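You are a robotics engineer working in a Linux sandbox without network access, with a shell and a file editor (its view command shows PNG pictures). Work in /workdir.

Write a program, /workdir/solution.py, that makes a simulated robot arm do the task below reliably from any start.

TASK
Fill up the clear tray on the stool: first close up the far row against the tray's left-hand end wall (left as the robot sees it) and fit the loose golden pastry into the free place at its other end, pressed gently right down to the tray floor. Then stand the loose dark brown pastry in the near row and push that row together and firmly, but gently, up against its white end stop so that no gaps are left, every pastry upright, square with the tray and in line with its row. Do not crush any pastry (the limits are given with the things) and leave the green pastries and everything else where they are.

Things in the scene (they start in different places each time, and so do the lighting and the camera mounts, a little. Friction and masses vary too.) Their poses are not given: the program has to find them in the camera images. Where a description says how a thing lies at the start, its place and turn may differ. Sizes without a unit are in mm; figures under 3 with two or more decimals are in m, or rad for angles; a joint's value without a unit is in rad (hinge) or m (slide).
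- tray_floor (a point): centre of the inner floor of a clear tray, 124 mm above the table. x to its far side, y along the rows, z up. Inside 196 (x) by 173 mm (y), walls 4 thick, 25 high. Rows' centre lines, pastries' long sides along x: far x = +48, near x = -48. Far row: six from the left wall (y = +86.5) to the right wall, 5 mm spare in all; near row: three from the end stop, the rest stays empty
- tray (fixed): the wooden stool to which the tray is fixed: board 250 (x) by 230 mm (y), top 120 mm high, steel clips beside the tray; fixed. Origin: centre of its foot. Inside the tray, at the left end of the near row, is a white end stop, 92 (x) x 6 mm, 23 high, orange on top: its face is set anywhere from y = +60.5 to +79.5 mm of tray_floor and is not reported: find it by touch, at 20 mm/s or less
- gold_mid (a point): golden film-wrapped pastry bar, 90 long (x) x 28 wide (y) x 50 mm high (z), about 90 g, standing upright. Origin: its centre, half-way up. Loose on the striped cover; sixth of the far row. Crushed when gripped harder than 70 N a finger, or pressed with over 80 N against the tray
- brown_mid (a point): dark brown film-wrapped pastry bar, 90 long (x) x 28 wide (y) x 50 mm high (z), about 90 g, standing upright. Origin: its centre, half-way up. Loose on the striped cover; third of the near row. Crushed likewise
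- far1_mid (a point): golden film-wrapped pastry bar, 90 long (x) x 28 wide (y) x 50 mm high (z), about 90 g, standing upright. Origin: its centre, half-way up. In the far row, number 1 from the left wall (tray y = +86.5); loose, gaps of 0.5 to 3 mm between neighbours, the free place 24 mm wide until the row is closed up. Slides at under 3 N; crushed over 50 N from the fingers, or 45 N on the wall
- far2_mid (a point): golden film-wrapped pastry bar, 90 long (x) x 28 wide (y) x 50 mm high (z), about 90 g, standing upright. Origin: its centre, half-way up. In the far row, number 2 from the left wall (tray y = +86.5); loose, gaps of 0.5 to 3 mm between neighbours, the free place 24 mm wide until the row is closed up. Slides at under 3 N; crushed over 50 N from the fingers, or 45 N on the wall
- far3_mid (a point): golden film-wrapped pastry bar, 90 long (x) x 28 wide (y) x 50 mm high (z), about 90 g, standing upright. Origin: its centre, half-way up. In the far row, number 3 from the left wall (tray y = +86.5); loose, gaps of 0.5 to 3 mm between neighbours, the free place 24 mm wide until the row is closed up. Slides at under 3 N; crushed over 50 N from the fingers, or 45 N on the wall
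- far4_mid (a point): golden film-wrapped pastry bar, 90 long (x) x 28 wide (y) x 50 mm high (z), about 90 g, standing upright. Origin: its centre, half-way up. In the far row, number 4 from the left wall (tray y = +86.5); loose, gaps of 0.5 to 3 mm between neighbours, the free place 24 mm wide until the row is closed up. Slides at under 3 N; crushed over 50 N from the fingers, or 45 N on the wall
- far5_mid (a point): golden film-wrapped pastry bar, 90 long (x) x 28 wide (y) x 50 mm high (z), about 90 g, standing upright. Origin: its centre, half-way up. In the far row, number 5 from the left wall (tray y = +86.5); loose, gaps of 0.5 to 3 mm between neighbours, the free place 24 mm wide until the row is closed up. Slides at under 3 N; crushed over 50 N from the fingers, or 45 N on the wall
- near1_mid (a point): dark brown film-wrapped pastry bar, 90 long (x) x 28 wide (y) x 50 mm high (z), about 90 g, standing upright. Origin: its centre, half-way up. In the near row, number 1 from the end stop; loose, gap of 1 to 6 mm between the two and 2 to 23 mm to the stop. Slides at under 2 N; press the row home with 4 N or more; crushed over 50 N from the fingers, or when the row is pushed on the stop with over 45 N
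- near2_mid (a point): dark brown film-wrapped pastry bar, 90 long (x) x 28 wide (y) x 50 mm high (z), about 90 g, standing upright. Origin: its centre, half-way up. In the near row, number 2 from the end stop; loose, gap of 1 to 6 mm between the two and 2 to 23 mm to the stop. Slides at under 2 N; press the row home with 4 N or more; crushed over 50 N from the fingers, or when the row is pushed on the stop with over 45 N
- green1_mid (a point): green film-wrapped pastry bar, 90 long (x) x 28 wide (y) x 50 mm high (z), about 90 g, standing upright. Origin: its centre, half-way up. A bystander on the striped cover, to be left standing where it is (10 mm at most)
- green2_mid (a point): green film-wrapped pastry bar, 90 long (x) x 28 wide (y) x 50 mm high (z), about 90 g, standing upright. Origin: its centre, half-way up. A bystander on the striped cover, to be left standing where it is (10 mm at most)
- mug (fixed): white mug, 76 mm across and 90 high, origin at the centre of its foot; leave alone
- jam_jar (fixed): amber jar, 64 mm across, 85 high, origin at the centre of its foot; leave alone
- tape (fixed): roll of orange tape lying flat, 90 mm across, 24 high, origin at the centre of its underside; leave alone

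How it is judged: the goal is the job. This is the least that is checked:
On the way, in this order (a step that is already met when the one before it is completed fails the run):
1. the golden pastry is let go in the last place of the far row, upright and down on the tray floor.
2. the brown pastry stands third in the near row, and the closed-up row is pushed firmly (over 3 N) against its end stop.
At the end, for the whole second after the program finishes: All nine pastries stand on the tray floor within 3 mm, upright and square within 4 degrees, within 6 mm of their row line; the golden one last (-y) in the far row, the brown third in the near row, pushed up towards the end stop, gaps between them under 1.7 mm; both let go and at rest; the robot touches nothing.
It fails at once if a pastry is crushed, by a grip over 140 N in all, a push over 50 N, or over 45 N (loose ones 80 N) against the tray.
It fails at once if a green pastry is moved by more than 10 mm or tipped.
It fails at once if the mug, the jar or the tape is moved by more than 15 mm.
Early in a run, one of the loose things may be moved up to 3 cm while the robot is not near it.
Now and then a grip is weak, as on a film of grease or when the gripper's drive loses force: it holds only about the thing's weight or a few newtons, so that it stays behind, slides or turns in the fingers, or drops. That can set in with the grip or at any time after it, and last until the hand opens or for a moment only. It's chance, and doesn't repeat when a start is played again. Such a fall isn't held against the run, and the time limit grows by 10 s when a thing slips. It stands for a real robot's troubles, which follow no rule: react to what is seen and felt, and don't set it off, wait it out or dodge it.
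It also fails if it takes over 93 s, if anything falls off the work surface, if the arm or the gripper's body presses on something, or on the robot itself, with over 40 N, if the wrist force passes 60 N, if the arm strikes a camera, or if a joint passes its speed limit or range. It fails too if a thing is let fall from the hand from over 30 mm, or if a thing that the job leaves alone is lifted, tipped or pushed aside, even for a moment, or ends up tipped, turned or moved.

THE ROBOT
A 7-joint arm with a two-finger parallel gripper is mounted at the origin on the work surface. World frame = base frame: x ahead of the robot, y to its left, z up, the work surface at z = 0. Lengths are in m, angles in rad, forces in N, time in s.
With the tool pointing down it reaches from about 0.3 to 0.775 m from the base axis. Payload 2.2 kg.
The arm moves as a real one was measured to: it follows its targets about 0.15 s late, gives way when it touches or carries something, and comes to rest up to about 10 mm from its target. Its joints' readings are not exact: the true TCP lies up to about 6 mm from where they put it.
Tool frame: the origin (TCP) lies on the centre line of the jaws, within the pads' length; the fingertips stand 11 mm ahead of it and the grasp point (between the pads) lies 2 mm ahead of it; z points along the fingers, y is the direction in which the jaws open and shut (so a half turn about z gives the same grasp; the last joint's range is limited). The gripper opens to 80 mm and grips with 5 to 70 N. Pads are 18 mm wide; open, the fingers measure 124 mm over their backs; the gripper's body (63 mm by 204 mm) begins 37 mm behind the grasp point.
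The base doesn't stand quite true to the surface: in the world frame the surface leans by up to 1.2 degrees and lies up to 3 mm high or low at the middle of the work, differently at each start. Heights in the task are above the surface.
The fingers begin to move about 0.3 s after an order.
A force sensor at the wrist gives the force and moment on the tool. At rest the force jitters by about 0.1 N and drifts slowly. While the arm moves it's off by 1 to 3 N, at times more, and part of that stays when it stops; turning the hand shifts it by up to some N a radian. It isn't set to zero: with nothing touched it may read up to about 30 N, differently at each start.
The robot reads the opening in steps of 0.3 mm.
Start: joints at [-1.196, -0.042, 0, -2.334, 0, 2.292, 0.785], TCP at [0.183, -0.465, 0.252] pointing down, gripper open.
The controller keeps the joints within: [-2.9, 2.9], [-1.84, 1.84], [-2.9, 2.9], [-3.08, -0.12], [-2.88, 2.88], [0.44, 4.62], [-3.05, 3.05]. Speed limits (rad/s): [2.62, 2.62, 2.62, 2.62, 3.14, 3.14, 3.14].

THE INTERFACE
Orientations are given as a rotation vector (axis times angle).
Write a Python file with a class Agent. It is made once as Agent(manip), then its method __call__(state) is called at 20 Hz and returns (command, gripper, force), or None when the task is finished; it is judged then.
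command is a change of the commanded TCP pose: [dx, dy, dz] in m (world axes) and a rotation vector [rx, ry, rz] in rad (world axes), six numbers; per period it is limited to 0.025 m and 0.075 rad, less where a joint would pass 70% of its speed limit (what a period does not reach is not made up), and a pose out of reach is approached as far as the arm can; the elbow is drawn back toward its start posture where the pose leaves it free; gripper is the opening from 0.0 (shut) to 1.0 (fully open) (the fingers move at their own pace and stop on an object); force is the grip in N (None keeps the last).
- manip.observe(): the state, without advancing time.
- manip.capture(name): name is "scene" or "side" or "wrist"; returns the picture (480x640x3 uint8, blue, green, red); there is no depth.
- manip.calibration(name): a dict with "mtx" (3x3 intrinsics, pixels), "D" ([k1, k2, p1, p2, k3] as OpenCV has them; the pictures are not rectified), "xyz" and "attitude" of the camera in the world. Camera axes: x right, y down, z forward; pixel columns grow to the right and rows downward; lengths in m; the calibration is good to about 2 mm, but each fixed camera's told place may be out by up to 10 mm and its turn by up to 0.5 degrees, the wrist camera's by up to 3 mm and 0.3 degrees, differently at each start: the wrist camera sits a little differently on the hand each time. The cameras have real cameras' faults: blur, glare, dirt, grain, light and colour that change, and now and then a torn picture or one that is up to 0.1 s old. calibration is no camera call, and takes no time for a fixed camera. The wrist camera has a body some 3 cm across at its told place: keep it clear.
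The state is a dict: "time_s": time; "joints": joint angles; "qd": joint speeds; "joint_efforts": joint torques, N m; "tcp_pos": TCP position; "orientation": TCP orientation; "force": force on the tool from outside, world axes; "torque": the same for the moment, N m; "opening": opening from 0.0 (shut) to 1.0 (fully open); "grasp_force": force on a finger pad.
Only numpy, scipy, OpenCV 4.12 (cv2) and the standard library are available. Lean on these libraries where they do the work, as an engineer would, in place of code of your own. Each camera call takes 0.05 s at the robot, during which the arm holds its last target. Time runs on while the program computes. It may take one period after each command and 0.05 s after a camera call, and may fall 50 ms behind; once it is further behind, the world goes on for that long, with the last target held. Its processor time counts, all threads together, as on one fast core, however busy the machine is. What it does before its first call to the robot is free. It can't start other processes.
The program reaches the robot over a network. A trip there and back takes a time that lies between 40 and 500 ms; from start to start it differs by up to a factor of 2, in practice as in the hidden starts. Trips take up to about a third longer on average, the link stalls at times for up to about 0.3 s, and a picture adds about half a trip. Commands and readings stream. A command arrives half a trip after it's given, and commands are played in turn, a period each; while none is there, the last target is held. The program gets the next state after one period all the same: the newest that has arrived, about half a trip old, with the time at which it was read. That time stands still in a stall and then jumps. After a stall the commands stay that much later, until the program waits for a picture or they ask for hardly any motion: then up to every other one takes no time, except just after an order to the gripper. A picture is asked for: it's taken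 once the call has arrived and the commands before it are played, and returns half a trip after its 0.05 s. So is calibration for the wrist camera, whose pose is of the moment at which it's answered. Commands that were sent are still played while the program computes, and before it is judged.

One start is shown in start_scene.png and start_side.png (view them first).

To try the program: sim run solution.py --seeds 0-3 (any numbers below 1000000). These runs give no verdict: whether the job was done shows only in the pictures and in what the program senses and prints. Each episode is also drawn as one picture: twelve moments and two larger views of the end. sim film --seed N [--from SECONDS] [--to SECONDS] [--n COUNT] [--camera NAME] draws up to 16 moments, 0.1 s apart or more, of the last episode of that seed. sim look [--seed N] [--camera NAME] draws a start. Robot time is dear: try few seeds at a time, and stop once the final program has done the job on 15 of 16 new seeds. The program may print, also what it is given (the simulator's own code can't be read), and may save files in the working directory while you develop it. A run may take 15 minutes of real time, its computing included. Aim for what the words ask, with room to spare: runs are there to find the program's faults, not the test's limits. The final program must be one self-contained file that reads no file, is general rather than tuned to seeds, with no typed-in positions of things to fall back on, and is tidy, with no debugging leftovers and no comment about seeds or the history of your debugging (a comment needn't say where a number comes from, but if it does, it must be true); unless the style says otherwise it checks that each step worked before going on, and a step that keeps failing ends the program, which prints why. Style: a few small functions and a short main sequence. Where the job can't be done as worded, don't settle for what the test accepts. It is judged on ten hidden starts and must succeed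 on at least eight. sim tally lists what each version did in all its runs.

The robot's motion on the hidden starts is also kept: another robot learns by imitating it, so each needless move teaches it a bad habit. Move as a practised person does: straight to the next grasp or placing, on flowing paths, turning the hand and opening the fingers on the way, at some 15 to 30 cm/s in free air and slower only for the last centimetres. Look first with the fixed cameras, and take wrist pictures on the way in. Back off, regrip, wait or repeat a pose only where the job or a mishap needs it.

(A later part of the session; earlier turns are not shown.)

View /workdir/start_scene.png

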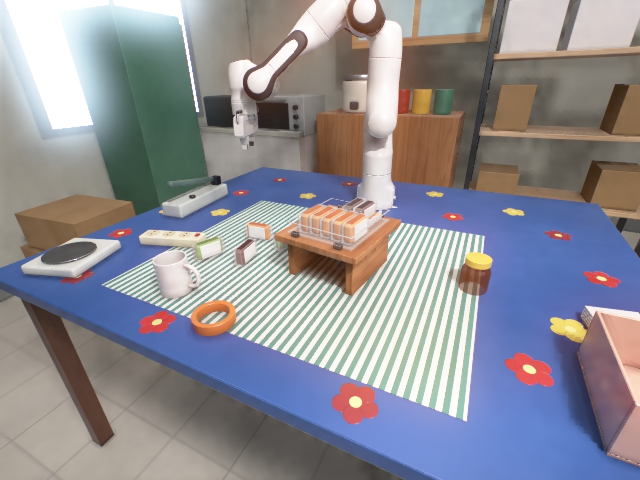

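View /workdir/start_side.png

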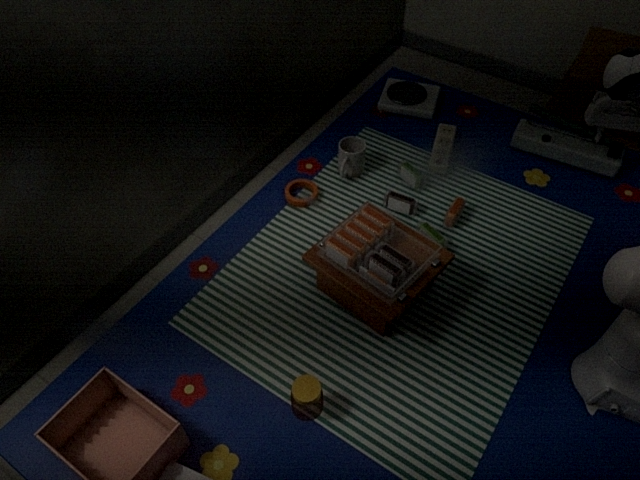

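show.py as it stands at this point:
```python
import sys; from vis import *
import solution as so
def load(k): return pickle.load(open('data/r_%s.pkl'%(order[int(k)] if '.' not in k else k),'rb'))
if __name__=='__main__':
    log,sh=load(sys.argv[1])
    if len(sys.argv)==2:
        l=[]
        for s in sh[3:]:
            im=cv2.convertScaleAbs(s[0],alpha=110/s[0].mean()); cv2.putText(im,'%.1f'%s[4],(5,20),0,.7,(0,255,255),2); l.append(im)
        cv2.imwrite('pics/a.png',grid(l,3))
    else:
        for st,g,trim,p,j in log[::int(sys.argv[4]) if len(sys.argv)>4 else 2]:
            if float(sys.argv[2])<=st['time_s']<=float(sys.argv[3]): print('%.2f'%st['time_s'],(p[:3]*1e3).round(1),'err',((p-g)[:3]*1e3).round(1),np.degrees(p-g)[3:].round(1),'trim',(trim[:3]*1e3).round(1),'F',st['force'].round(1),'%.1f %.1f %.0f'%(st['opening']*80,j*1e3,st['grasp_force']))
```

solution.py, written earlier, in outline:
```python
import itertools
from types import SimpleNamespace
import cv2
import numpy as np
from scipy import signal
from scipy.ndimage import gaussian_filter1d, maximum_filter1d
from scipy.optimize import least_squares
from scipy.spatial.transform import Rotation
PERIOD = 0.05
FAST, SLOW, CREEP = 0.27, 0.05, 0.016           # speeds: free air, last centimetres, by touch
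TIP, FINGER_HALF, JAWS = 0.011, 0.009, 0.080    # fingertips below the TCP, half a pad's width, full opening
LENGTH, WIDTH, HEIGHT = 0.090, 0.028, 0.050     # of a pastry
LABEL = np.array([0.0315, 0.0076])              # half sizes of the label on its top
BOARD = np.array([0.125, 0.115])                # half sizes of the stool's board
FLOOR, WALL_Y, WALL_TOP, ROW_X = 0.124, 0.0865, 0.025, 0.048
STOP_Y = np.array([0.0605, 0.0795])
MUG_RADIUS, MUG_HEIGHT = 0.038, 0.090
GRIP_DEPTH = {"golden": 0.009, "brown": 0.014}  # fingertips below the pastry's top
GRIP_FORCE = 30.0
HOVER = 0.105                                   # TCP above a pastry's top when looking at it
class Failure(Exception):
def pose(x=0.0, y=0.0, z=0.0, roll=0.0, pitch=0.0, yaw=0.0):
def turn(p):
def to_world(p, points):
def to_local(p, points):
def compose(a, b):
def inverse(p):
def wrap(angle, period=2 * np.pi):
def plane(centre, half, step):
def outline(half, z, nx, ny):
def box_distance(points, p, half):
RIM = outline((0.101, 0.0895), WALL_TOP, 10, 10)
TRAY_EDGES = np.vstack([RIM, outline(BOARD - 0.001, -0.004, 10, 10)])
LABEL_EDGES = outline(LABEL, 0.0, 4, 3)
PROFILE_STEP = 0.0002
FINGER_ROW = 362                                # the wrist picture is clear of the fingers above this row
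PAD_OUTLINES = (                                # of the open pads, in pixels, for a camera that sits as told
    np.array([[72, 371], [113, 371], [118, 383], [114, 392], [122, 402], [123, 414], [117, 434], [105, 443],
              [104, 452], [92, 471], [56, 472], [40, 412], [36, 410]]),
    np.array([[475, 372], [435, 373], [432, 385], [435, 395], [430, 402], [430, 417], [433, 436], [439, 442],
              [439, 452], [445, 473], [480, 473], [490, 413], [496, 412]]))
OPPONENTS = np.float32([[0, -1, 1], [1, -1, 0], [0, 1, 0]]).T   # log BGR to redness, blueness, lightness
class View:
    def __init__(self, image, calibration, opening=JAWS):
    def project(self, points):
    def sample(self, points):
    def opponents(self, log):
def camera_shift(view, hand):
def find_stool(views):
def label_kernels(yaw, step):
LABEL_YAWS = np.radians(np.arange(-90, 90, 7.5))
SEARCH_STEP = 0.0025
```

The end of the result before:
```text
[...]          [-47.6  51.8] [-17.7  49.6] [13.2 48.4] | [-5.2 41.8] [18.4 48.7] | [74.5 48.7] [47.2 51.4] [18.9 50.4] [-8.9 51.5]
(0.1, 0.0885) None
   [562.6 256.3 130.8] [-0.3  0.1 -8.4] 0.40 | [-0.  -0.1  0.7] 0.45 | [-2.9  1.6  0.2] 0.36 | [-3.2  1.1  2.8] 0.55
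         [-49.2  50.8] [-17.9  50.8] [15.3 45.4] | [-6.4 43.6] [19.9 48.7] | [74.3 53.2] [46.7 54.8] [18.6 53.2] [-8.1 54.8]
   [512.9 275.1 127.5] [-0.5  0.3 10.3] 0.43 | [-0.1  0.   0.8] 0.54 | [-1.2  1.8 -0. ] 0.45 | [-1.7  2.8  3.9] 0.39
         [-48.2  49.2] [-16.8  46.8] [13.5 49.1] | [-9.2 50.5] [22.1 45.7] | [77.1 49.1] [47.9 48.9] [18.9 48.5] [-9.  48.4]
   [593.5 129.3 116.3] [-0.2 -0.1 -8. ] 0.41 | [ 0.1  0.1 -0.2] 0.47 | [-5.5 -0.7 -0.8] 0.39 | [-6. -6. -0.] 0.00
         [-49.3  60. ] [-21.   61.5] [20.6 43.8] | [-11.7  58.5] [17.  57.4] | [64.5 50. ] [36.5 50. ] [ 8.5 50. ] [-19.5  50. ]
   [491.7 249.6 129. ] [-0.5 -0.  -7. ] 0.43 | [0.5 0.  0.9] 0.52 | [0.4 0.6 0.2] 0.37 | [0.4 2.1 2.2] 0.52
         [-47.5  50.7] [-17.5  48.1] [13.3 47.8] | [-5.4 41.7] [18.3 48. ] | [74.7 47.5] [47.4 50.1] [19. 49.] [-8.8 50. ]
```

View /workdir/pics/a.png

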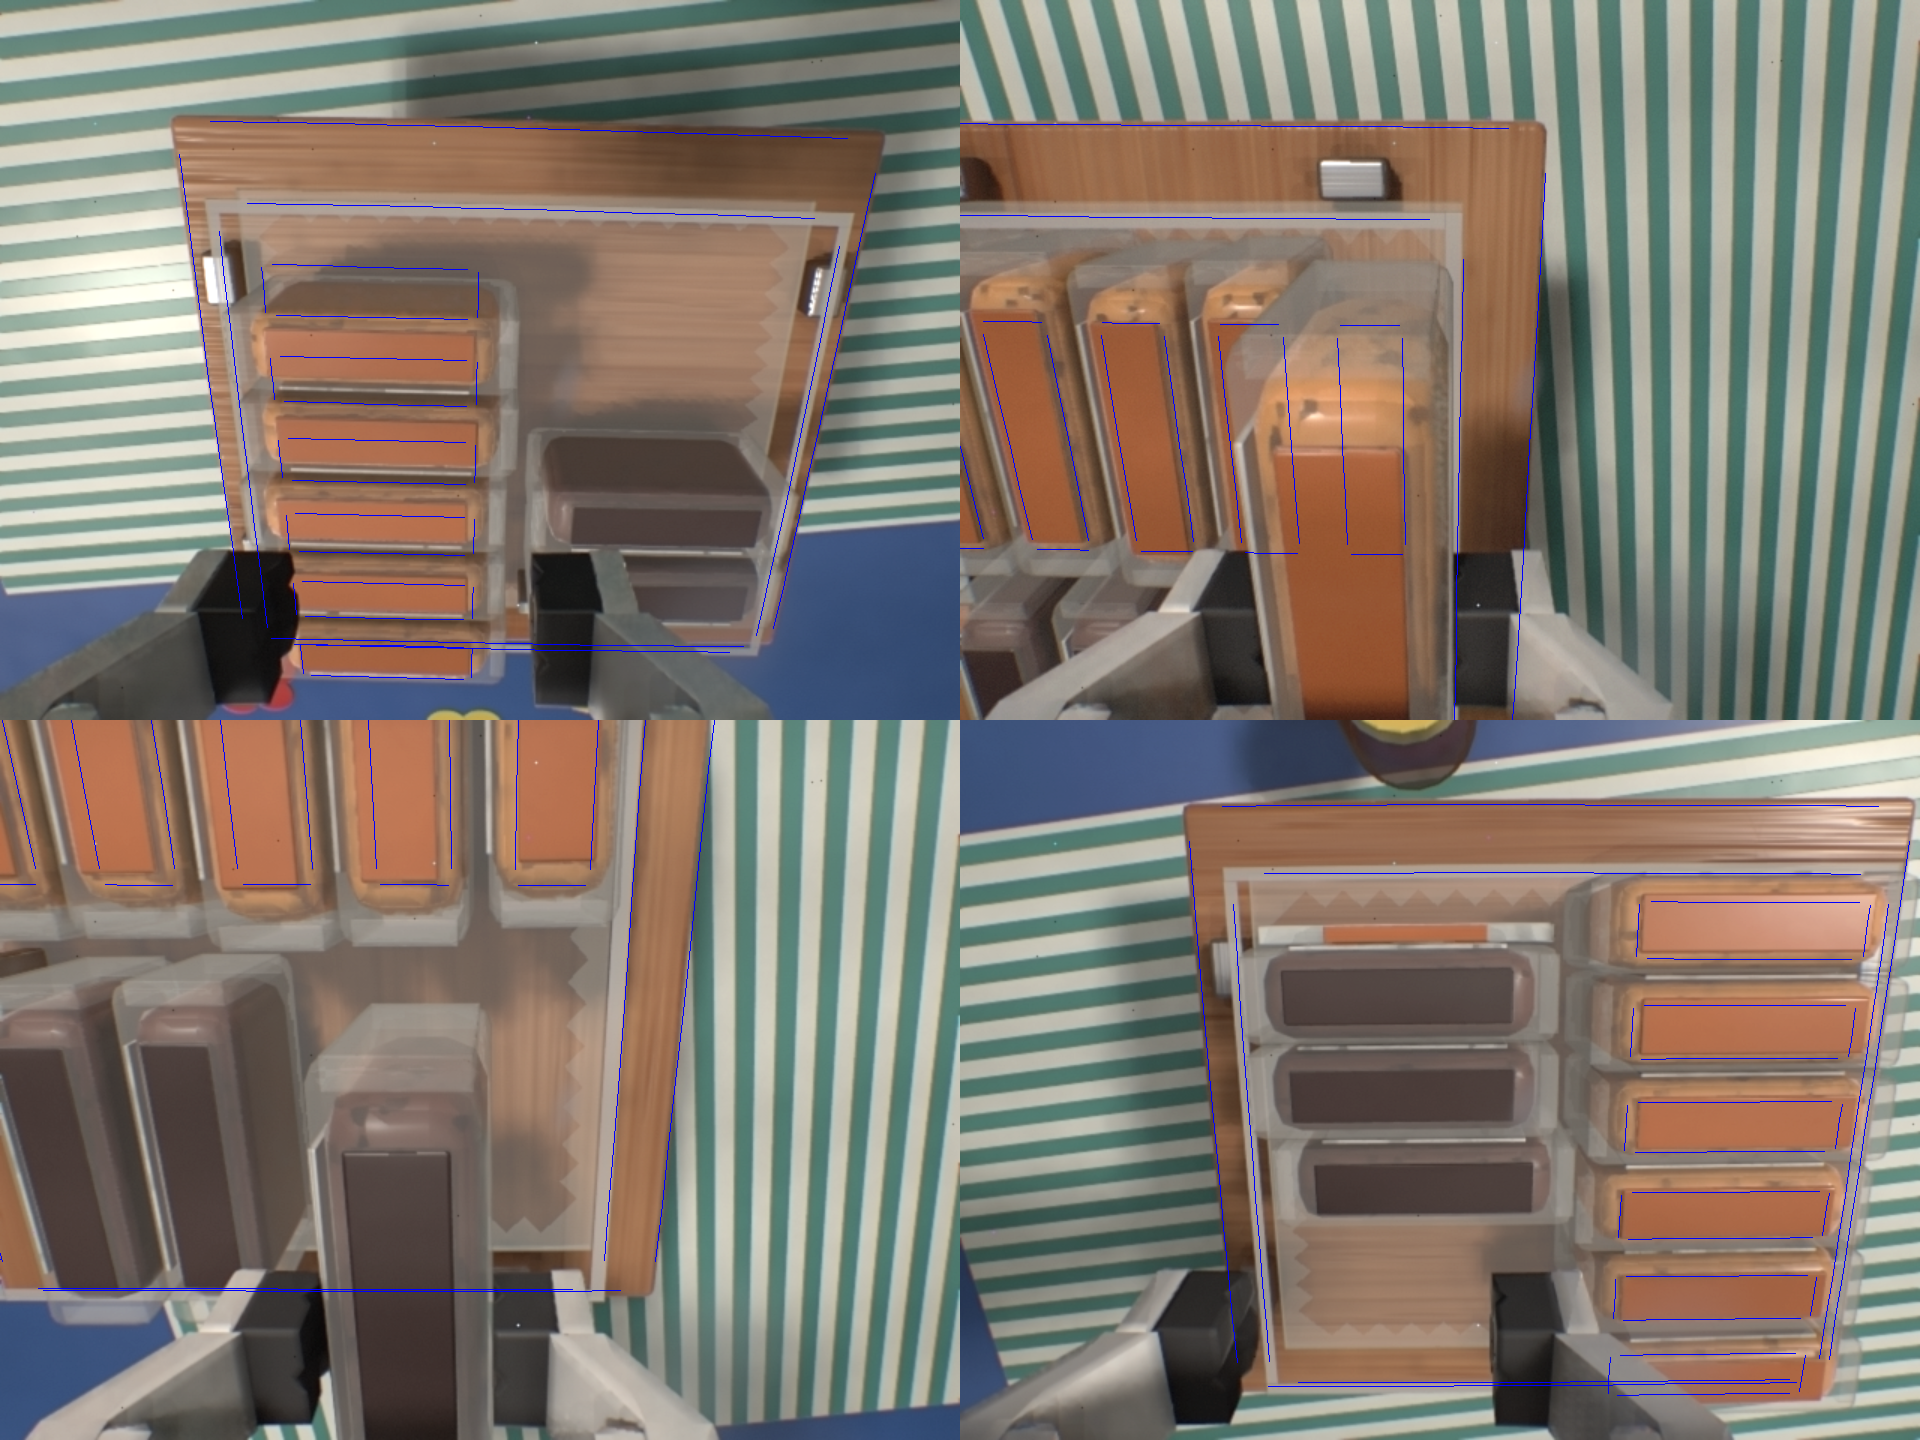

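```bash
cd /workdir && cat > inh.py <<'E'
from show import *; from solution import *
out=[]
for key in sys.argv[1:]:
    log,sh=load(key); V=[View(*s[:3]) for s in sh]
    t0=find_stool(V[:2]); tray,q=fit_tray(V[4],t0); last=None
    for k,v in enumerate(V[5:],5):
        hand=sh[k][3]
        if box_distance(hand[:3],tray,BOARD)>0:
            f=[x for x in find_pastries(v,np.r_[hand[:2],.05],(.11,.11),tray) if x[0]!='green']
            if not f: continue
            n,g=min(f,key=lambda x:np.linalg.norm((x[1]-hand)[:2])); top=fit_label(v,g)[0]
            at=next(l for l in log if l[0]['time_s']>sh[k][4] and l[0]['grasp_force']>20)
            last=compose(inverse(at[3]),top); continue
        if abs(sh[k][2]-.028)>.003: continue
        p,q=fit_label(v,compose(hand,pose()),(.03,.002),.006,.05); h=compose(inverse(hand),p)
        print(key,k,'hover',last[:3]*1e3,np.degrees(last[3:]),'hand',h[:3]*1e3,np.degrees(h[3:]),'%.2f'%q)
        Z=2; im=cv2.convertScaleAbs(sh[k][0],alpha=130/sh[k][0].mean()); im=cv2.resize(im,None,fx=Z,fy=Z,interpolation=cv2.INTER_CUBIC)
        for e in LABEL_EDGES: 
            for u in ((v.project(to_world(p,e))+.5)*Z-.5).round().astype(int): cv2.circle(im,tuple(u),2,(0,255,0),-1)
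        out.append(im[300:,340:740])
cv2.imwrite('pics/a.png',grid(out,4))
E
python3 inh.py 0 1 15 21
```

View /workdir/pics/a.png

```text
0 6 hover [ 0.78 -1.23 -1.28] [ 0.12 -0.07  0.39] hand [-0.15  0.18 -0.77] [ 0.01 -0.57  0.49] 0.68
0 8 hover [ 0.16 -0.48  2.47] [-0.25  0.04  0.1 ] hand [-1.05  0.15  1.49] [0.   0.01 0.21] 0.76
1 6 hover [ 0.16 -0.08 -1.07] [ 0.08 -0.03  0.3 ] hand [-0.36  0.13 -6.52] [-0.   -0.28  0.6 ] 0.59
1 8 hover [-8.27 -0.48  8.69] [ 0.13 -0.02  0.09] hand [-16.32   1.77   0.22] [-0.02  0.03 -2.48] 0.26
15 6 hover [-0.29 -0.35 -3.21] [ 0.01 -0.16  0.15] hand [ 0.33  0.13 -4.47] [-0.   -0.15 -0.46] 0.60
21 6 hover [ 6.01 -0.91  7.06] [ -0.08   0.22 178.9 ] hand [-0.99  1.18  0.4 ] [0.   0.12 0.06] 0.55
21 8 hover [-0.66 -0.41  3.7 ] [-0.24  0.39  0.48] hand [ 0.94 -0.09 -1.04] [-0.    1.09 -0.12] 0.73
```

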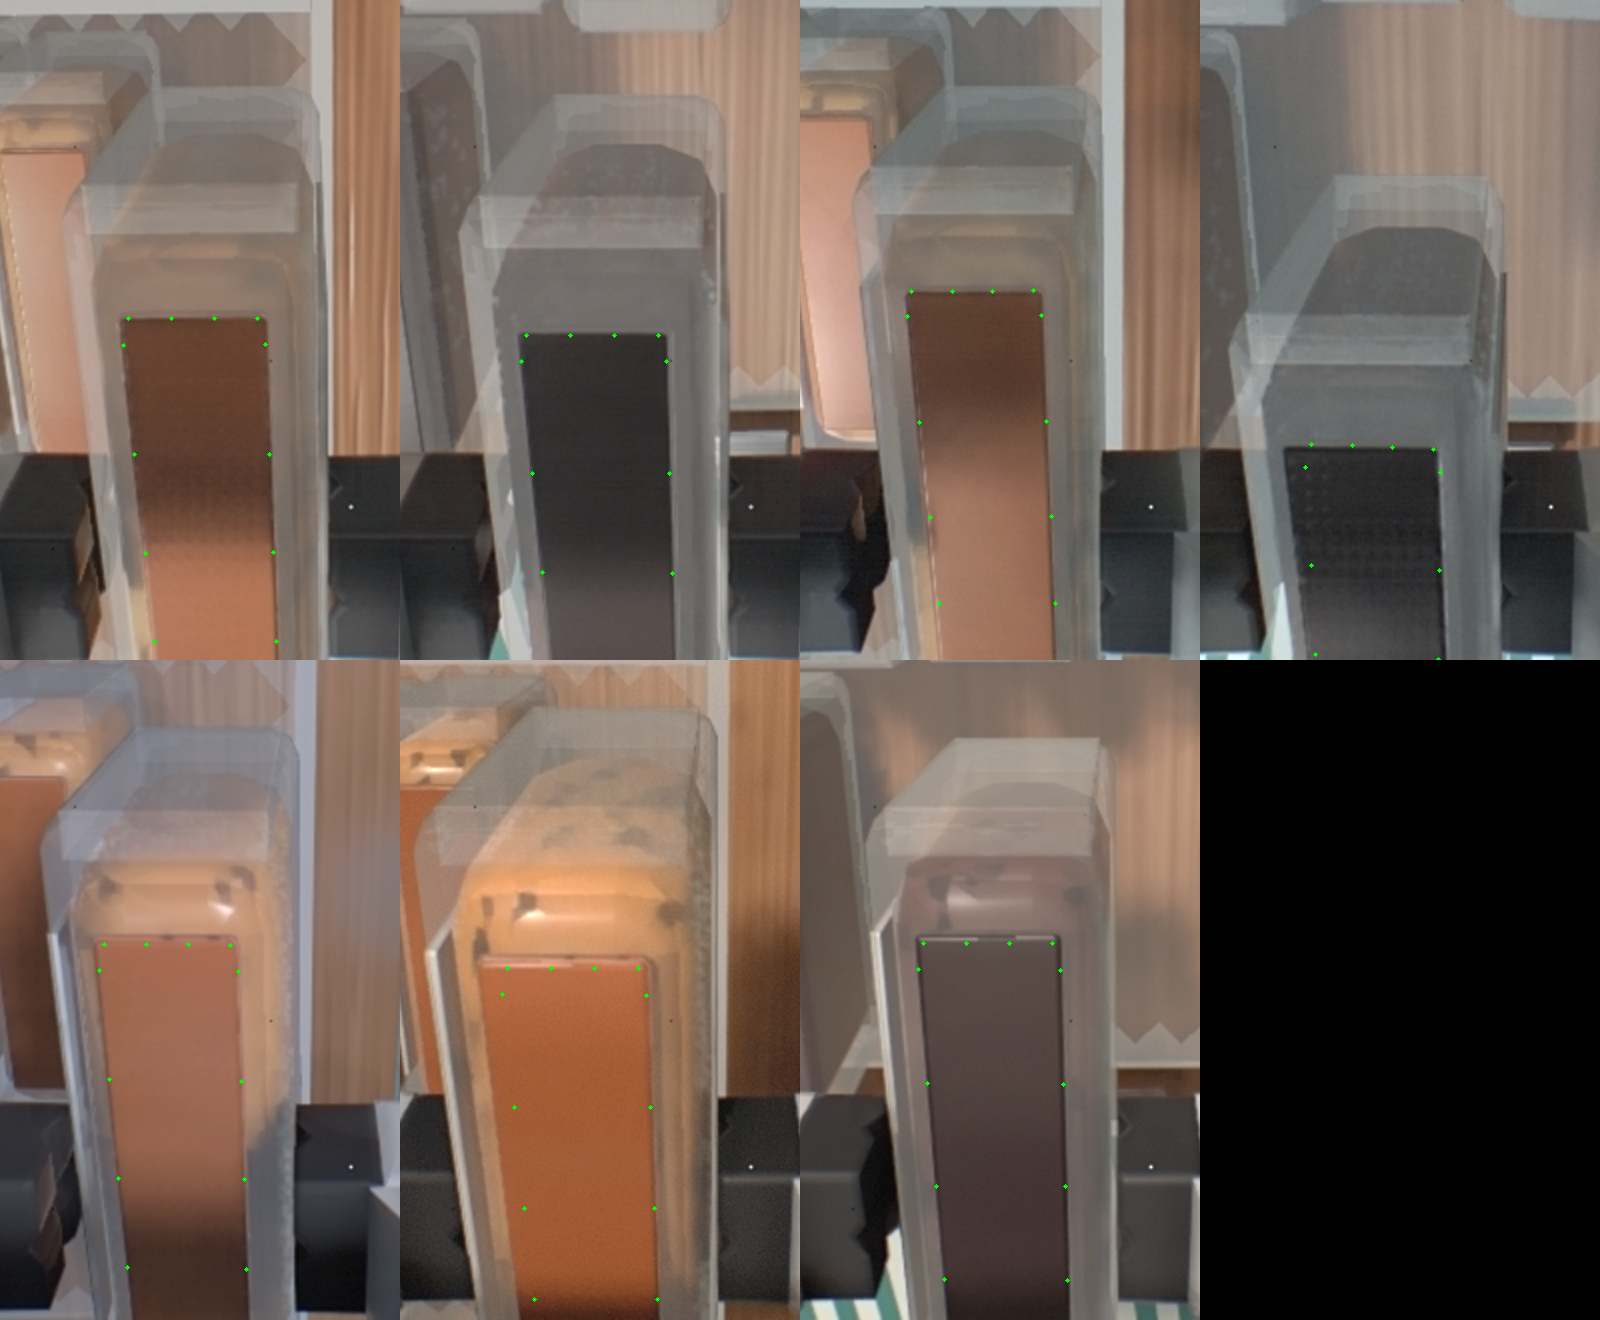

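```bash
cd /workdir && python3 show.py 1 11.5 16 3 | cut -c1-150; sim film --seed 1 --from 13.4 --to 17.8 --n 12 --camera wrist;  python3 show.py 21 29.3 33 3 | cut -c1-150
```

```text
11.56 [573.9  79.9 196. ] err [-1.  72.1 15.7] [  0.6   2.2 -19.4] trim [1.6 3.2 1.8] F [  2.9 -12.5  -5.9] 40.1 40.0 0
11.71 [572.5  40.2 189.1] err [-3.1 71.7 12.1] [  0.8   2.2 -19.6] trim [1.6 3.4 1.7] F [  2.9 -12.8  -6.2] 40.1 40.0 0
11.86 [571.4   1.9 181.5] err [-4.9 72.6  7.7] [  0.9   2.3 -19.5] trim [1.7 3.5 1.6] F [  2.2 -10.7  -5.3] 40.1 40.0 0
12.01 [569.7 -36.4 176.7] err [-7.2 73.6  6.1] [  0.9   2.5 -19.5] trim [1.9 3.6 1.6] F [  4.9 -12.   -6.5] 40.1 40.0 0
12.16 [571.3 -74.9 175.6] err [-6.2 74.3  8.2] [  1.2   2.4 -19.4] trim [2.1 3.7 1.5] F [ 3.6 -9.6 -6.5] 40.1 40.0 0
12.31 [ 573.1 -113.7  172.7] err [-5.  74.8  8.6] [  1.6   2.  -19.4] trim [2.2 3.8 1.5] F [ 3.9 -9.6 -6.1] 40.1 40.0 0
12.46 [ 574.4 -152.6  168.3] err [-4.4 75.1  7.3] [  1.8   1.7 -19.4] trim [2.3 3.8 1.4] F [ 3.1 -8.7 -5.3] 40.1 40.0 0
12.61 [ 575.6 -192.   164.9] err [-3.8 74.2  7.1] [  1.9   1.3 -19.2] trim [2.4 3.9 1.4] F [ 2.8 -8.5 -5.6] 40.1 40.0 0
12.76 [ 577.6 -230.9  161.7] err [-2.3 62.1  6.1] [  1.7   0.7 -16.1] trim [2.5 3.9 1.4] F [ 1.7 -9.2 -3.9] 40.1 40.0 0
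12.91 [ 580.1 -267.2  158.1] err [ 0.1 32.7  3.1] [ 1.1 -0.2 -8.7] trim [2.4 4.  1.3] F [ 3.4 -8.9 -5.4] 40.1 40.0 0
13.06 [ 580.9 -290.5  155.7] err [0.9 9.5 0.7] [ 0.6 -0.5 -2.6] trim [2.3 4.1 1.3] F [ 1.7 -9.1 -5.8] 40.1 40.0 0
13.21 [ 580.2 -295.2  155.6] err [0.2 4.8 0.6] [ 0.4 -0.4 -0.3] trim [2.2 3.9 1.3] F [ 1.6 -7.9 -5.4] 40.1 40.0 0
13.58 [ 580.3 -295.1  155.6] err [0.4 5.2 1.6] [ 0.4 -0.4  0.4] trim [2.1 3.  1.2] F [ 1.7 -8.  -5.6] 40.1 40.0 0
13.74 [ 580.2 -295.2  155.6] err [ 2.4  8.6 13. ] [ 0.4 -0.4 -0.8] trim [2.  1.6 1. ] F [ 1.9 -7.9 -5.6] 40.1 40.0 0
13.89 [ 579.9 -295.9  154. ] err [ 5.1 13.6 35.2] [ 0.4 -0.4 -2.7] trim [2.  0.4 1. ] F [ 1.7 -7.7 -5.1] 40.1 40.0 0
14.04 [ 580.5 -303.1  141.6] err [ 6.8  8.3 45. ] [-0.5 -0.7 -2.3] trim [1.8 0.1 1. ] F [ 2.1 -8.4 -4. ] 40.1 40.0 0
14.19 [ 577.4 -309.6  115.7] err [ 3.8  1.9 33.2] [-0.8 -0.6 -0.9] trim [1.5 0.1 1.1] F [ 2.5 -9.  -4.4] 40.1 40.0 0
14.34 [ 575.4 -310.2   92.4] err [ 1.7  1.2 18.2] [-0.7 -0.4 -0.3] trim [ 1.1 -0.1  1.1] F [ 1.3 -7.8 -5.9] 40.1 40.0 0
14.49 [ 573.6 -310.    79.5] err [-0.1  1.5 12.6] [-0.5 -0.4 -0.2] trim [ 1.  -0.4  1.1] F [ 1.4 -7.3 -6.4] 40.1 40.0 0
14.64 [ 573.2 -310.4   73.2] err [-0.5  1.  12.5] [-0.4 -0.3 -0.2] trim [ 1.2 -0.7  1.1] F [ 1.6 -7.6 -5.2] 40.1 40.0 0
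14.79 [ 573.4 -310.9   66.7] err [-0.3  0.5  8.2] [-0.2 -0.3 -0.3] trim [ 1.3 -0.9  1.1] F [ 2.  -8.2 -5.6] 40.1 40.0 0
14.94 [ 573.  -311.1   60.3] err [-0.7  0.3  1.9] [-0.  -0.3 -0.3] trim [ 1.4 -1.   1.1] F [ 1.3 -8.1 -6.2] 40.1 0.0 0
15.09 [ 573.  -311.2   57.8] err [-0.7  0.3 -0.6] [ 0.1 -0.2 -0.3] trim [ 1.6 -1.1  1.2] F [ 1.6 -8.1 -5.7] 40.1 0.0 0
15.24 [ 573.5 -311.2   58.1] err [-0.2  0.3 -0.3] [-0.  -0.1 -0.2] trim [ 1.8 -1.2  1.3] F [ 1.7 -7.8 -5.7] 40.1 0.0 0
15.39 [ 573.8 -311.3   58.3] err [ 0.1  0.1 -0.1] [-0.1 -0.  -0.2] trim [ 1.7 -1.2  1.4] F [ 1.7 -7.9 -5.7] 34.5 0.0 0
15.54 [ 573.9 -311.4   58.4] err [ 0.2  0.1 -1. ] [-0.1  0.  -0.2] trim [ 1.7 -1.2  1.4] F [ 1.6 -7.8 -5.7] 27.6 0.0 30
15.69 [ 573.8 -311.4   58.4] err [  0.2   0.  -12. ] [-0.1  0.1 -0.1] trim [ 1.7 -1.3  1.4] F [ 1.7 -7.8 -6.1] 27.6 0.0 30
15.84 [ 574.4 -312.    59.1] err [  0.7  -0.5 -35.3] [-0.2  0.1 -0. ] trim [ 1.6 -1.2  1.4] F [ 1.5 -8.1 -7.3] 27.6 0.0 30
15.99 [ 573.8 -312.    69.9] err [  0.1  -0.6 -51.4] [0.3 0.3 0.2] trim [ 1.5 -1.1  1.4] F [ 1.4 -8.1 -8. ] 27.6 0.0 30
picture: /workdir/pics/part_2_1.png
29.41 [ 654.8 -245.2  154.1] err [-2.7 19.8 -0.9] [-0.1  0.3 -3.4] trim [ 1.3  0.9 -2.3] F [-9.1  6.3 -1.3] 40.1 40.0 0
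29.56 [ 657.5 -262.4  152.3] err [ 0.   2.6 -2.7] [-0.2  0.2 -0.7] trim [ 1.   0.9 -1.7] F [-9.8  6.4 -1. ] 40.1 40.0 0
29.71 [ 656.9 -264.1  152.2] err [-0.6  0.9 -2.8] [-0.2  0.2  0.3] trim [ 1.1  0.8 -0.8] F [-9.6  7.9 -1.3] 40.1 40.0 0
30.06 [ 656.9 -264.3  152.6] err [-2.7 -0.5 -0.3] [-0.1  0.2  0.9] trim [ 1.3  0.5 -0.1] F [-9.8  8.3 -1. ] 40.1 40.0 0
30.21 [ 657.1 -264.1  152.8] err [-14.   -7.2  11.7] [-0.1  0.2  1.9] trim [1.5 0.4 0.5] F [-10.1   8.2  -1.1] 40.1 40.0 0
30.36 [ 662.6 -261.9  151. ] err [-25.6 -15.   29.1] [-0.2 -0.   3. ] trim [1.6 0.2 0.7] F [-10.7   7.1  -0.3] 40.1 40.0 0
30.51 [ 679.1 -254.9  139.1] err [-17.8 -13.2  38.2] [-0.5 -0.4  1.9] trim [1.3 0.2 0.4] F [-9.3  8.  -0.4] 40.1 40.0 0
30.66 [ 693.5 -246.4  118.1] err [-4.5 -5.4 34.8] [-0.4 -0.5  0.3] trim [1.  0.4 0.2] F [-9.3  8.1 -0.9] 40.1 40.0 0
30.81 [ 698.  -241.6   96.4] err [ 0.  -0.6 23.1] [-0.3 -0.6 -0.4] trim [0.9 0.5 0.2] F [-9.9  8.8 -1.3] 40.1 40.0 0
30.96 [ 697.  -240.1   79.7] err [-0.9  0.9 14. ] [ 0.  -0.5 -0.5] trim [1.  0.4 0.2] F [-10.1   8.   -1.5] 40.1 40.0 0
31.11 [ 696.7 -239.9   70.1] err [-1.3  1.1 11.5] [ 0.2 -0.4 -0.5] trim [1.3 0.1 0.2] F [-9.8  8.1 -1.1] 40.1 40.0 0
31.26 [ 697.1 -239.9   63.5] err [-0.9  1.1  8.9] [ 0.2 -0.4 -0.5] trim [ 1.6 -0.2  0.2] F [-10.2   8.2  -1.2] 40.1 40.0 0
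31.41 [ 697.1 -239.9   57. ] err [-0.8  1.1  3. ] [ 0.3 -0.4 -0.5] trim [ 1.8 -0.5  0.2] F [-9.9  8.1 -1.1] 40.1 40.0 0
31.56 [ 697.  -239.9   53. ] err [-1.   1.1 -0.9] [ 0.4 -0.3 -0.5] trim [ 2.  -0.8  0.3] F [-9.9  8.1 -1.2] 40.1 0.0 0
31.71 [ 697.3 -240.    52.7] err [-0.7  1.  -1.3] [ 0.4 -0.3 -0.5] trim [ 2.3 -1.1  0.7] F [-9.9  8.2 -1. ] 40.1 0.0 0
31.86 [ 697.8 -240.1   53.3] err [-0.1  0.9 -0.7] [ 0.3 -0.4 -0.5] trim [ 2.4 -1.4  1. ] F [-9.8  8.  -0.6] 37.1 0.0 0
32.01 [ 698.1 -240.2   53.6] err [ 0.1  0.8 -0.6] [ 0.2 -0.4 -0.5] trim [ 2.4 -1.7  1.1] F [-9.9  8.2 -1.6] 27.6 0.0 30
32.16 [ 698.1 -240.2   53.5] err [ 0.1  0.8 -6.9] [ 0.2 -0.4 -0.5] trim [ 2.3 -1.9  1.3] F [-9.9  8.3 -1.1] 27.6 0.0 30
32.31 [ 698.3 -240.5   53.9] err [  0.4   0.6 -27.2] [ 0.2 -0.3 -0.4] trim [ 2.3 -2.1  1.3] F [-10.2   8.2  -2.2] 27.6 0.0 30
32.46 [ 699.  -240.9   61. ] err [  1.1   0.2 -47. ] [ 0.2 -0.2 -0.3] trim [ 2.  -2.1  1.3] F [-10.4   7.6  -3.3] 27.9 0.0 5
32.61 [ 699.5 -240.7   84.7] err [  2.1  -0.7 -49.5] [0.5 0.1 0. ] trim [ 1.9 -2.2  1.3] F [-8.7  8.6 -3.7] 27.6 0.0 30
32.76 [ 699.9 -240.6  114.3] err [  9.9 -13.5 -37. ] [0.5 0.2 1.8] trim [ 1.7 -2.2  1.3] F [-8.6  7.4 -1.1] 27.6 0.0 30
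32.91 [ 698.2 -237.7  140.5] err [ 25.4 -41.  -14.5] [0.4 0.3 5.5] trim [ 1.5 -2.2  1.3] F [-9.   6.8 -1.2] 27.6 0.0 30
```

View /workdir/pics/part_2_1.png

```bash
cd /workdir && python3 - <<'E'
from show import *
for k in ['0','1','15','21']:
    log,sh=load(k); print(k)
    prev=None
    for st,g,trim,p,j in log:
        if j==0 and .02<st['opening']*.08<.045 and prev is not None and prev>25 and st['grasp_force']<25: print('  dip',st['time_s'],st['grasp_force'],st['opening']*80,p[:3]*1e3)
        prev=st['grasp_force']
E
python3 show.py 21 32.2 32.8 1
```

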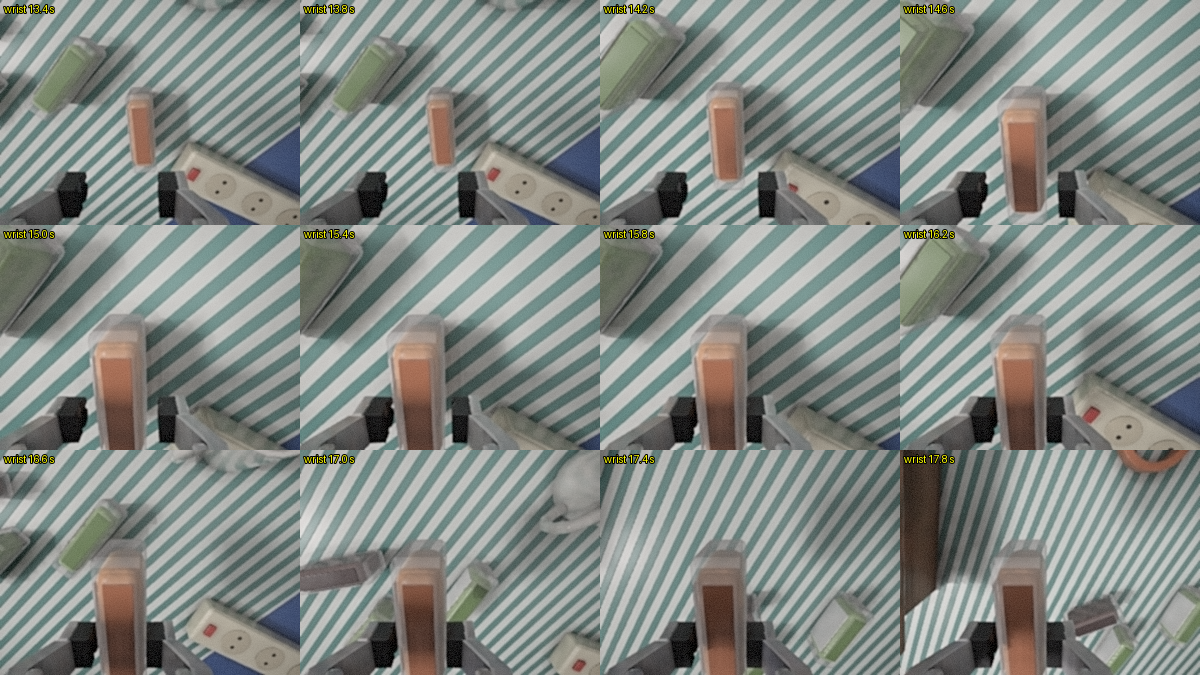

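```text
0
1
15
  dip 29.3083 0.0 24.36571428571429 [556.48  77.8  246.61]
21
  dip 32.4083 12.647835910320282 27.634285714285713 [ 699.2  -240.93   56.9 ]
32.21 [ 698.1 -240.2   53.6] err [  0.1   0.8 -12.3] [ 0.2 -0.4 -0.5] trim [ 2.3 -2.   1.3] F [-9.9  8.3 -1.5] 27.6 0.0 30
32.26 [ 698.1 -240.3   53.6] err [  0.2   0.7 -19.3] [ 0.2 -0.4 -0.5] trim [ 2.3 -2.   1.3] F [-9.9  8.1 -1.8] 27.6 0.0 30
32.31 [ 698.3 -240.5   53.9] err [  0.4   0.6 -27.2] [ 0.2 -0.3 -0.4] trim [ 2.3 -2.1  1.3] F [-10.2   8.2  -2.2] 27.6 0.0 30
32.36 [ 698.8 -240.7   54.8] err [  0.9   0.3 -35.2] [ 0.1 -0.3 -0.4] trim [ 2.2 -2.1  1.3] F [-9.8  8.6 -2.8] 27.6 0.0 30
32.41 [ 699.2 -240.9   56.9] err [  1.3   0.1 -42. ] [ 0.  -0.3 -0.4] trim [ 2.1 -2.1  1.3] F [-9.7  7.9 -3.4] 27.6 0.0 13
32.46 [ 699.  -240.9   61. ] err [  1.1   0.2 -47. ] [ 0.2 -0.2 -0.3] trim [ 2.  -2.1  1.3] F [-10.4   7.6  -3.3] 27.9 0.0 5
32.51 [ 698.9 -240.8   67.2] err [  1.    0.2 -49.7] [ 0.3 -0.1 -0.2] trim [ 2.  -2.1  1.3] F [-10.3   7.9  -3.8] 27.6 0.0 30
32.56 [ 699.1 -240.7   75.3] err [  1.3   0.1 -50.5] [ 0.4  0.  -0.1] trim [ 2.  -2.1  1.3] F [-9.9  8.6 -3.2] 27.6 0.0 30
32.61 [ 699.5 -240.7   84.7] err [  2.1  -0.7 -49.5] [0.5 0.1 0. ] trim [ 1.9 -2.2  1.3] F [-8.7  8.6 -3.7] 27.6 0.0 30
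32.66 [ 699.8 -240.6   94.6] err [  3.7  -2.9 -46.9] [0.5 0.1 0.4] trim [ 1.9 -2.2  1.4] F [-8.6  9.  -1.9] 27.6 0.0 30
32.71 [ 699.9 -240.6  104.5] err [  6.2  -7.1 -42.7] [0.5 0.2 0.9] trim [ 1.8 -2.2  1.3] F [-9.3  8.  -1.1] 27.6 0.0 30
32.76 [ 699.9 -240.6  114.3] err [  9.9 -13.5 -37. ] [0.5 0.2 1.8] trim [ 1.7 -2.2  1.3] F [-8.6  7.4 -1.1] 27.6 0.0 30
```

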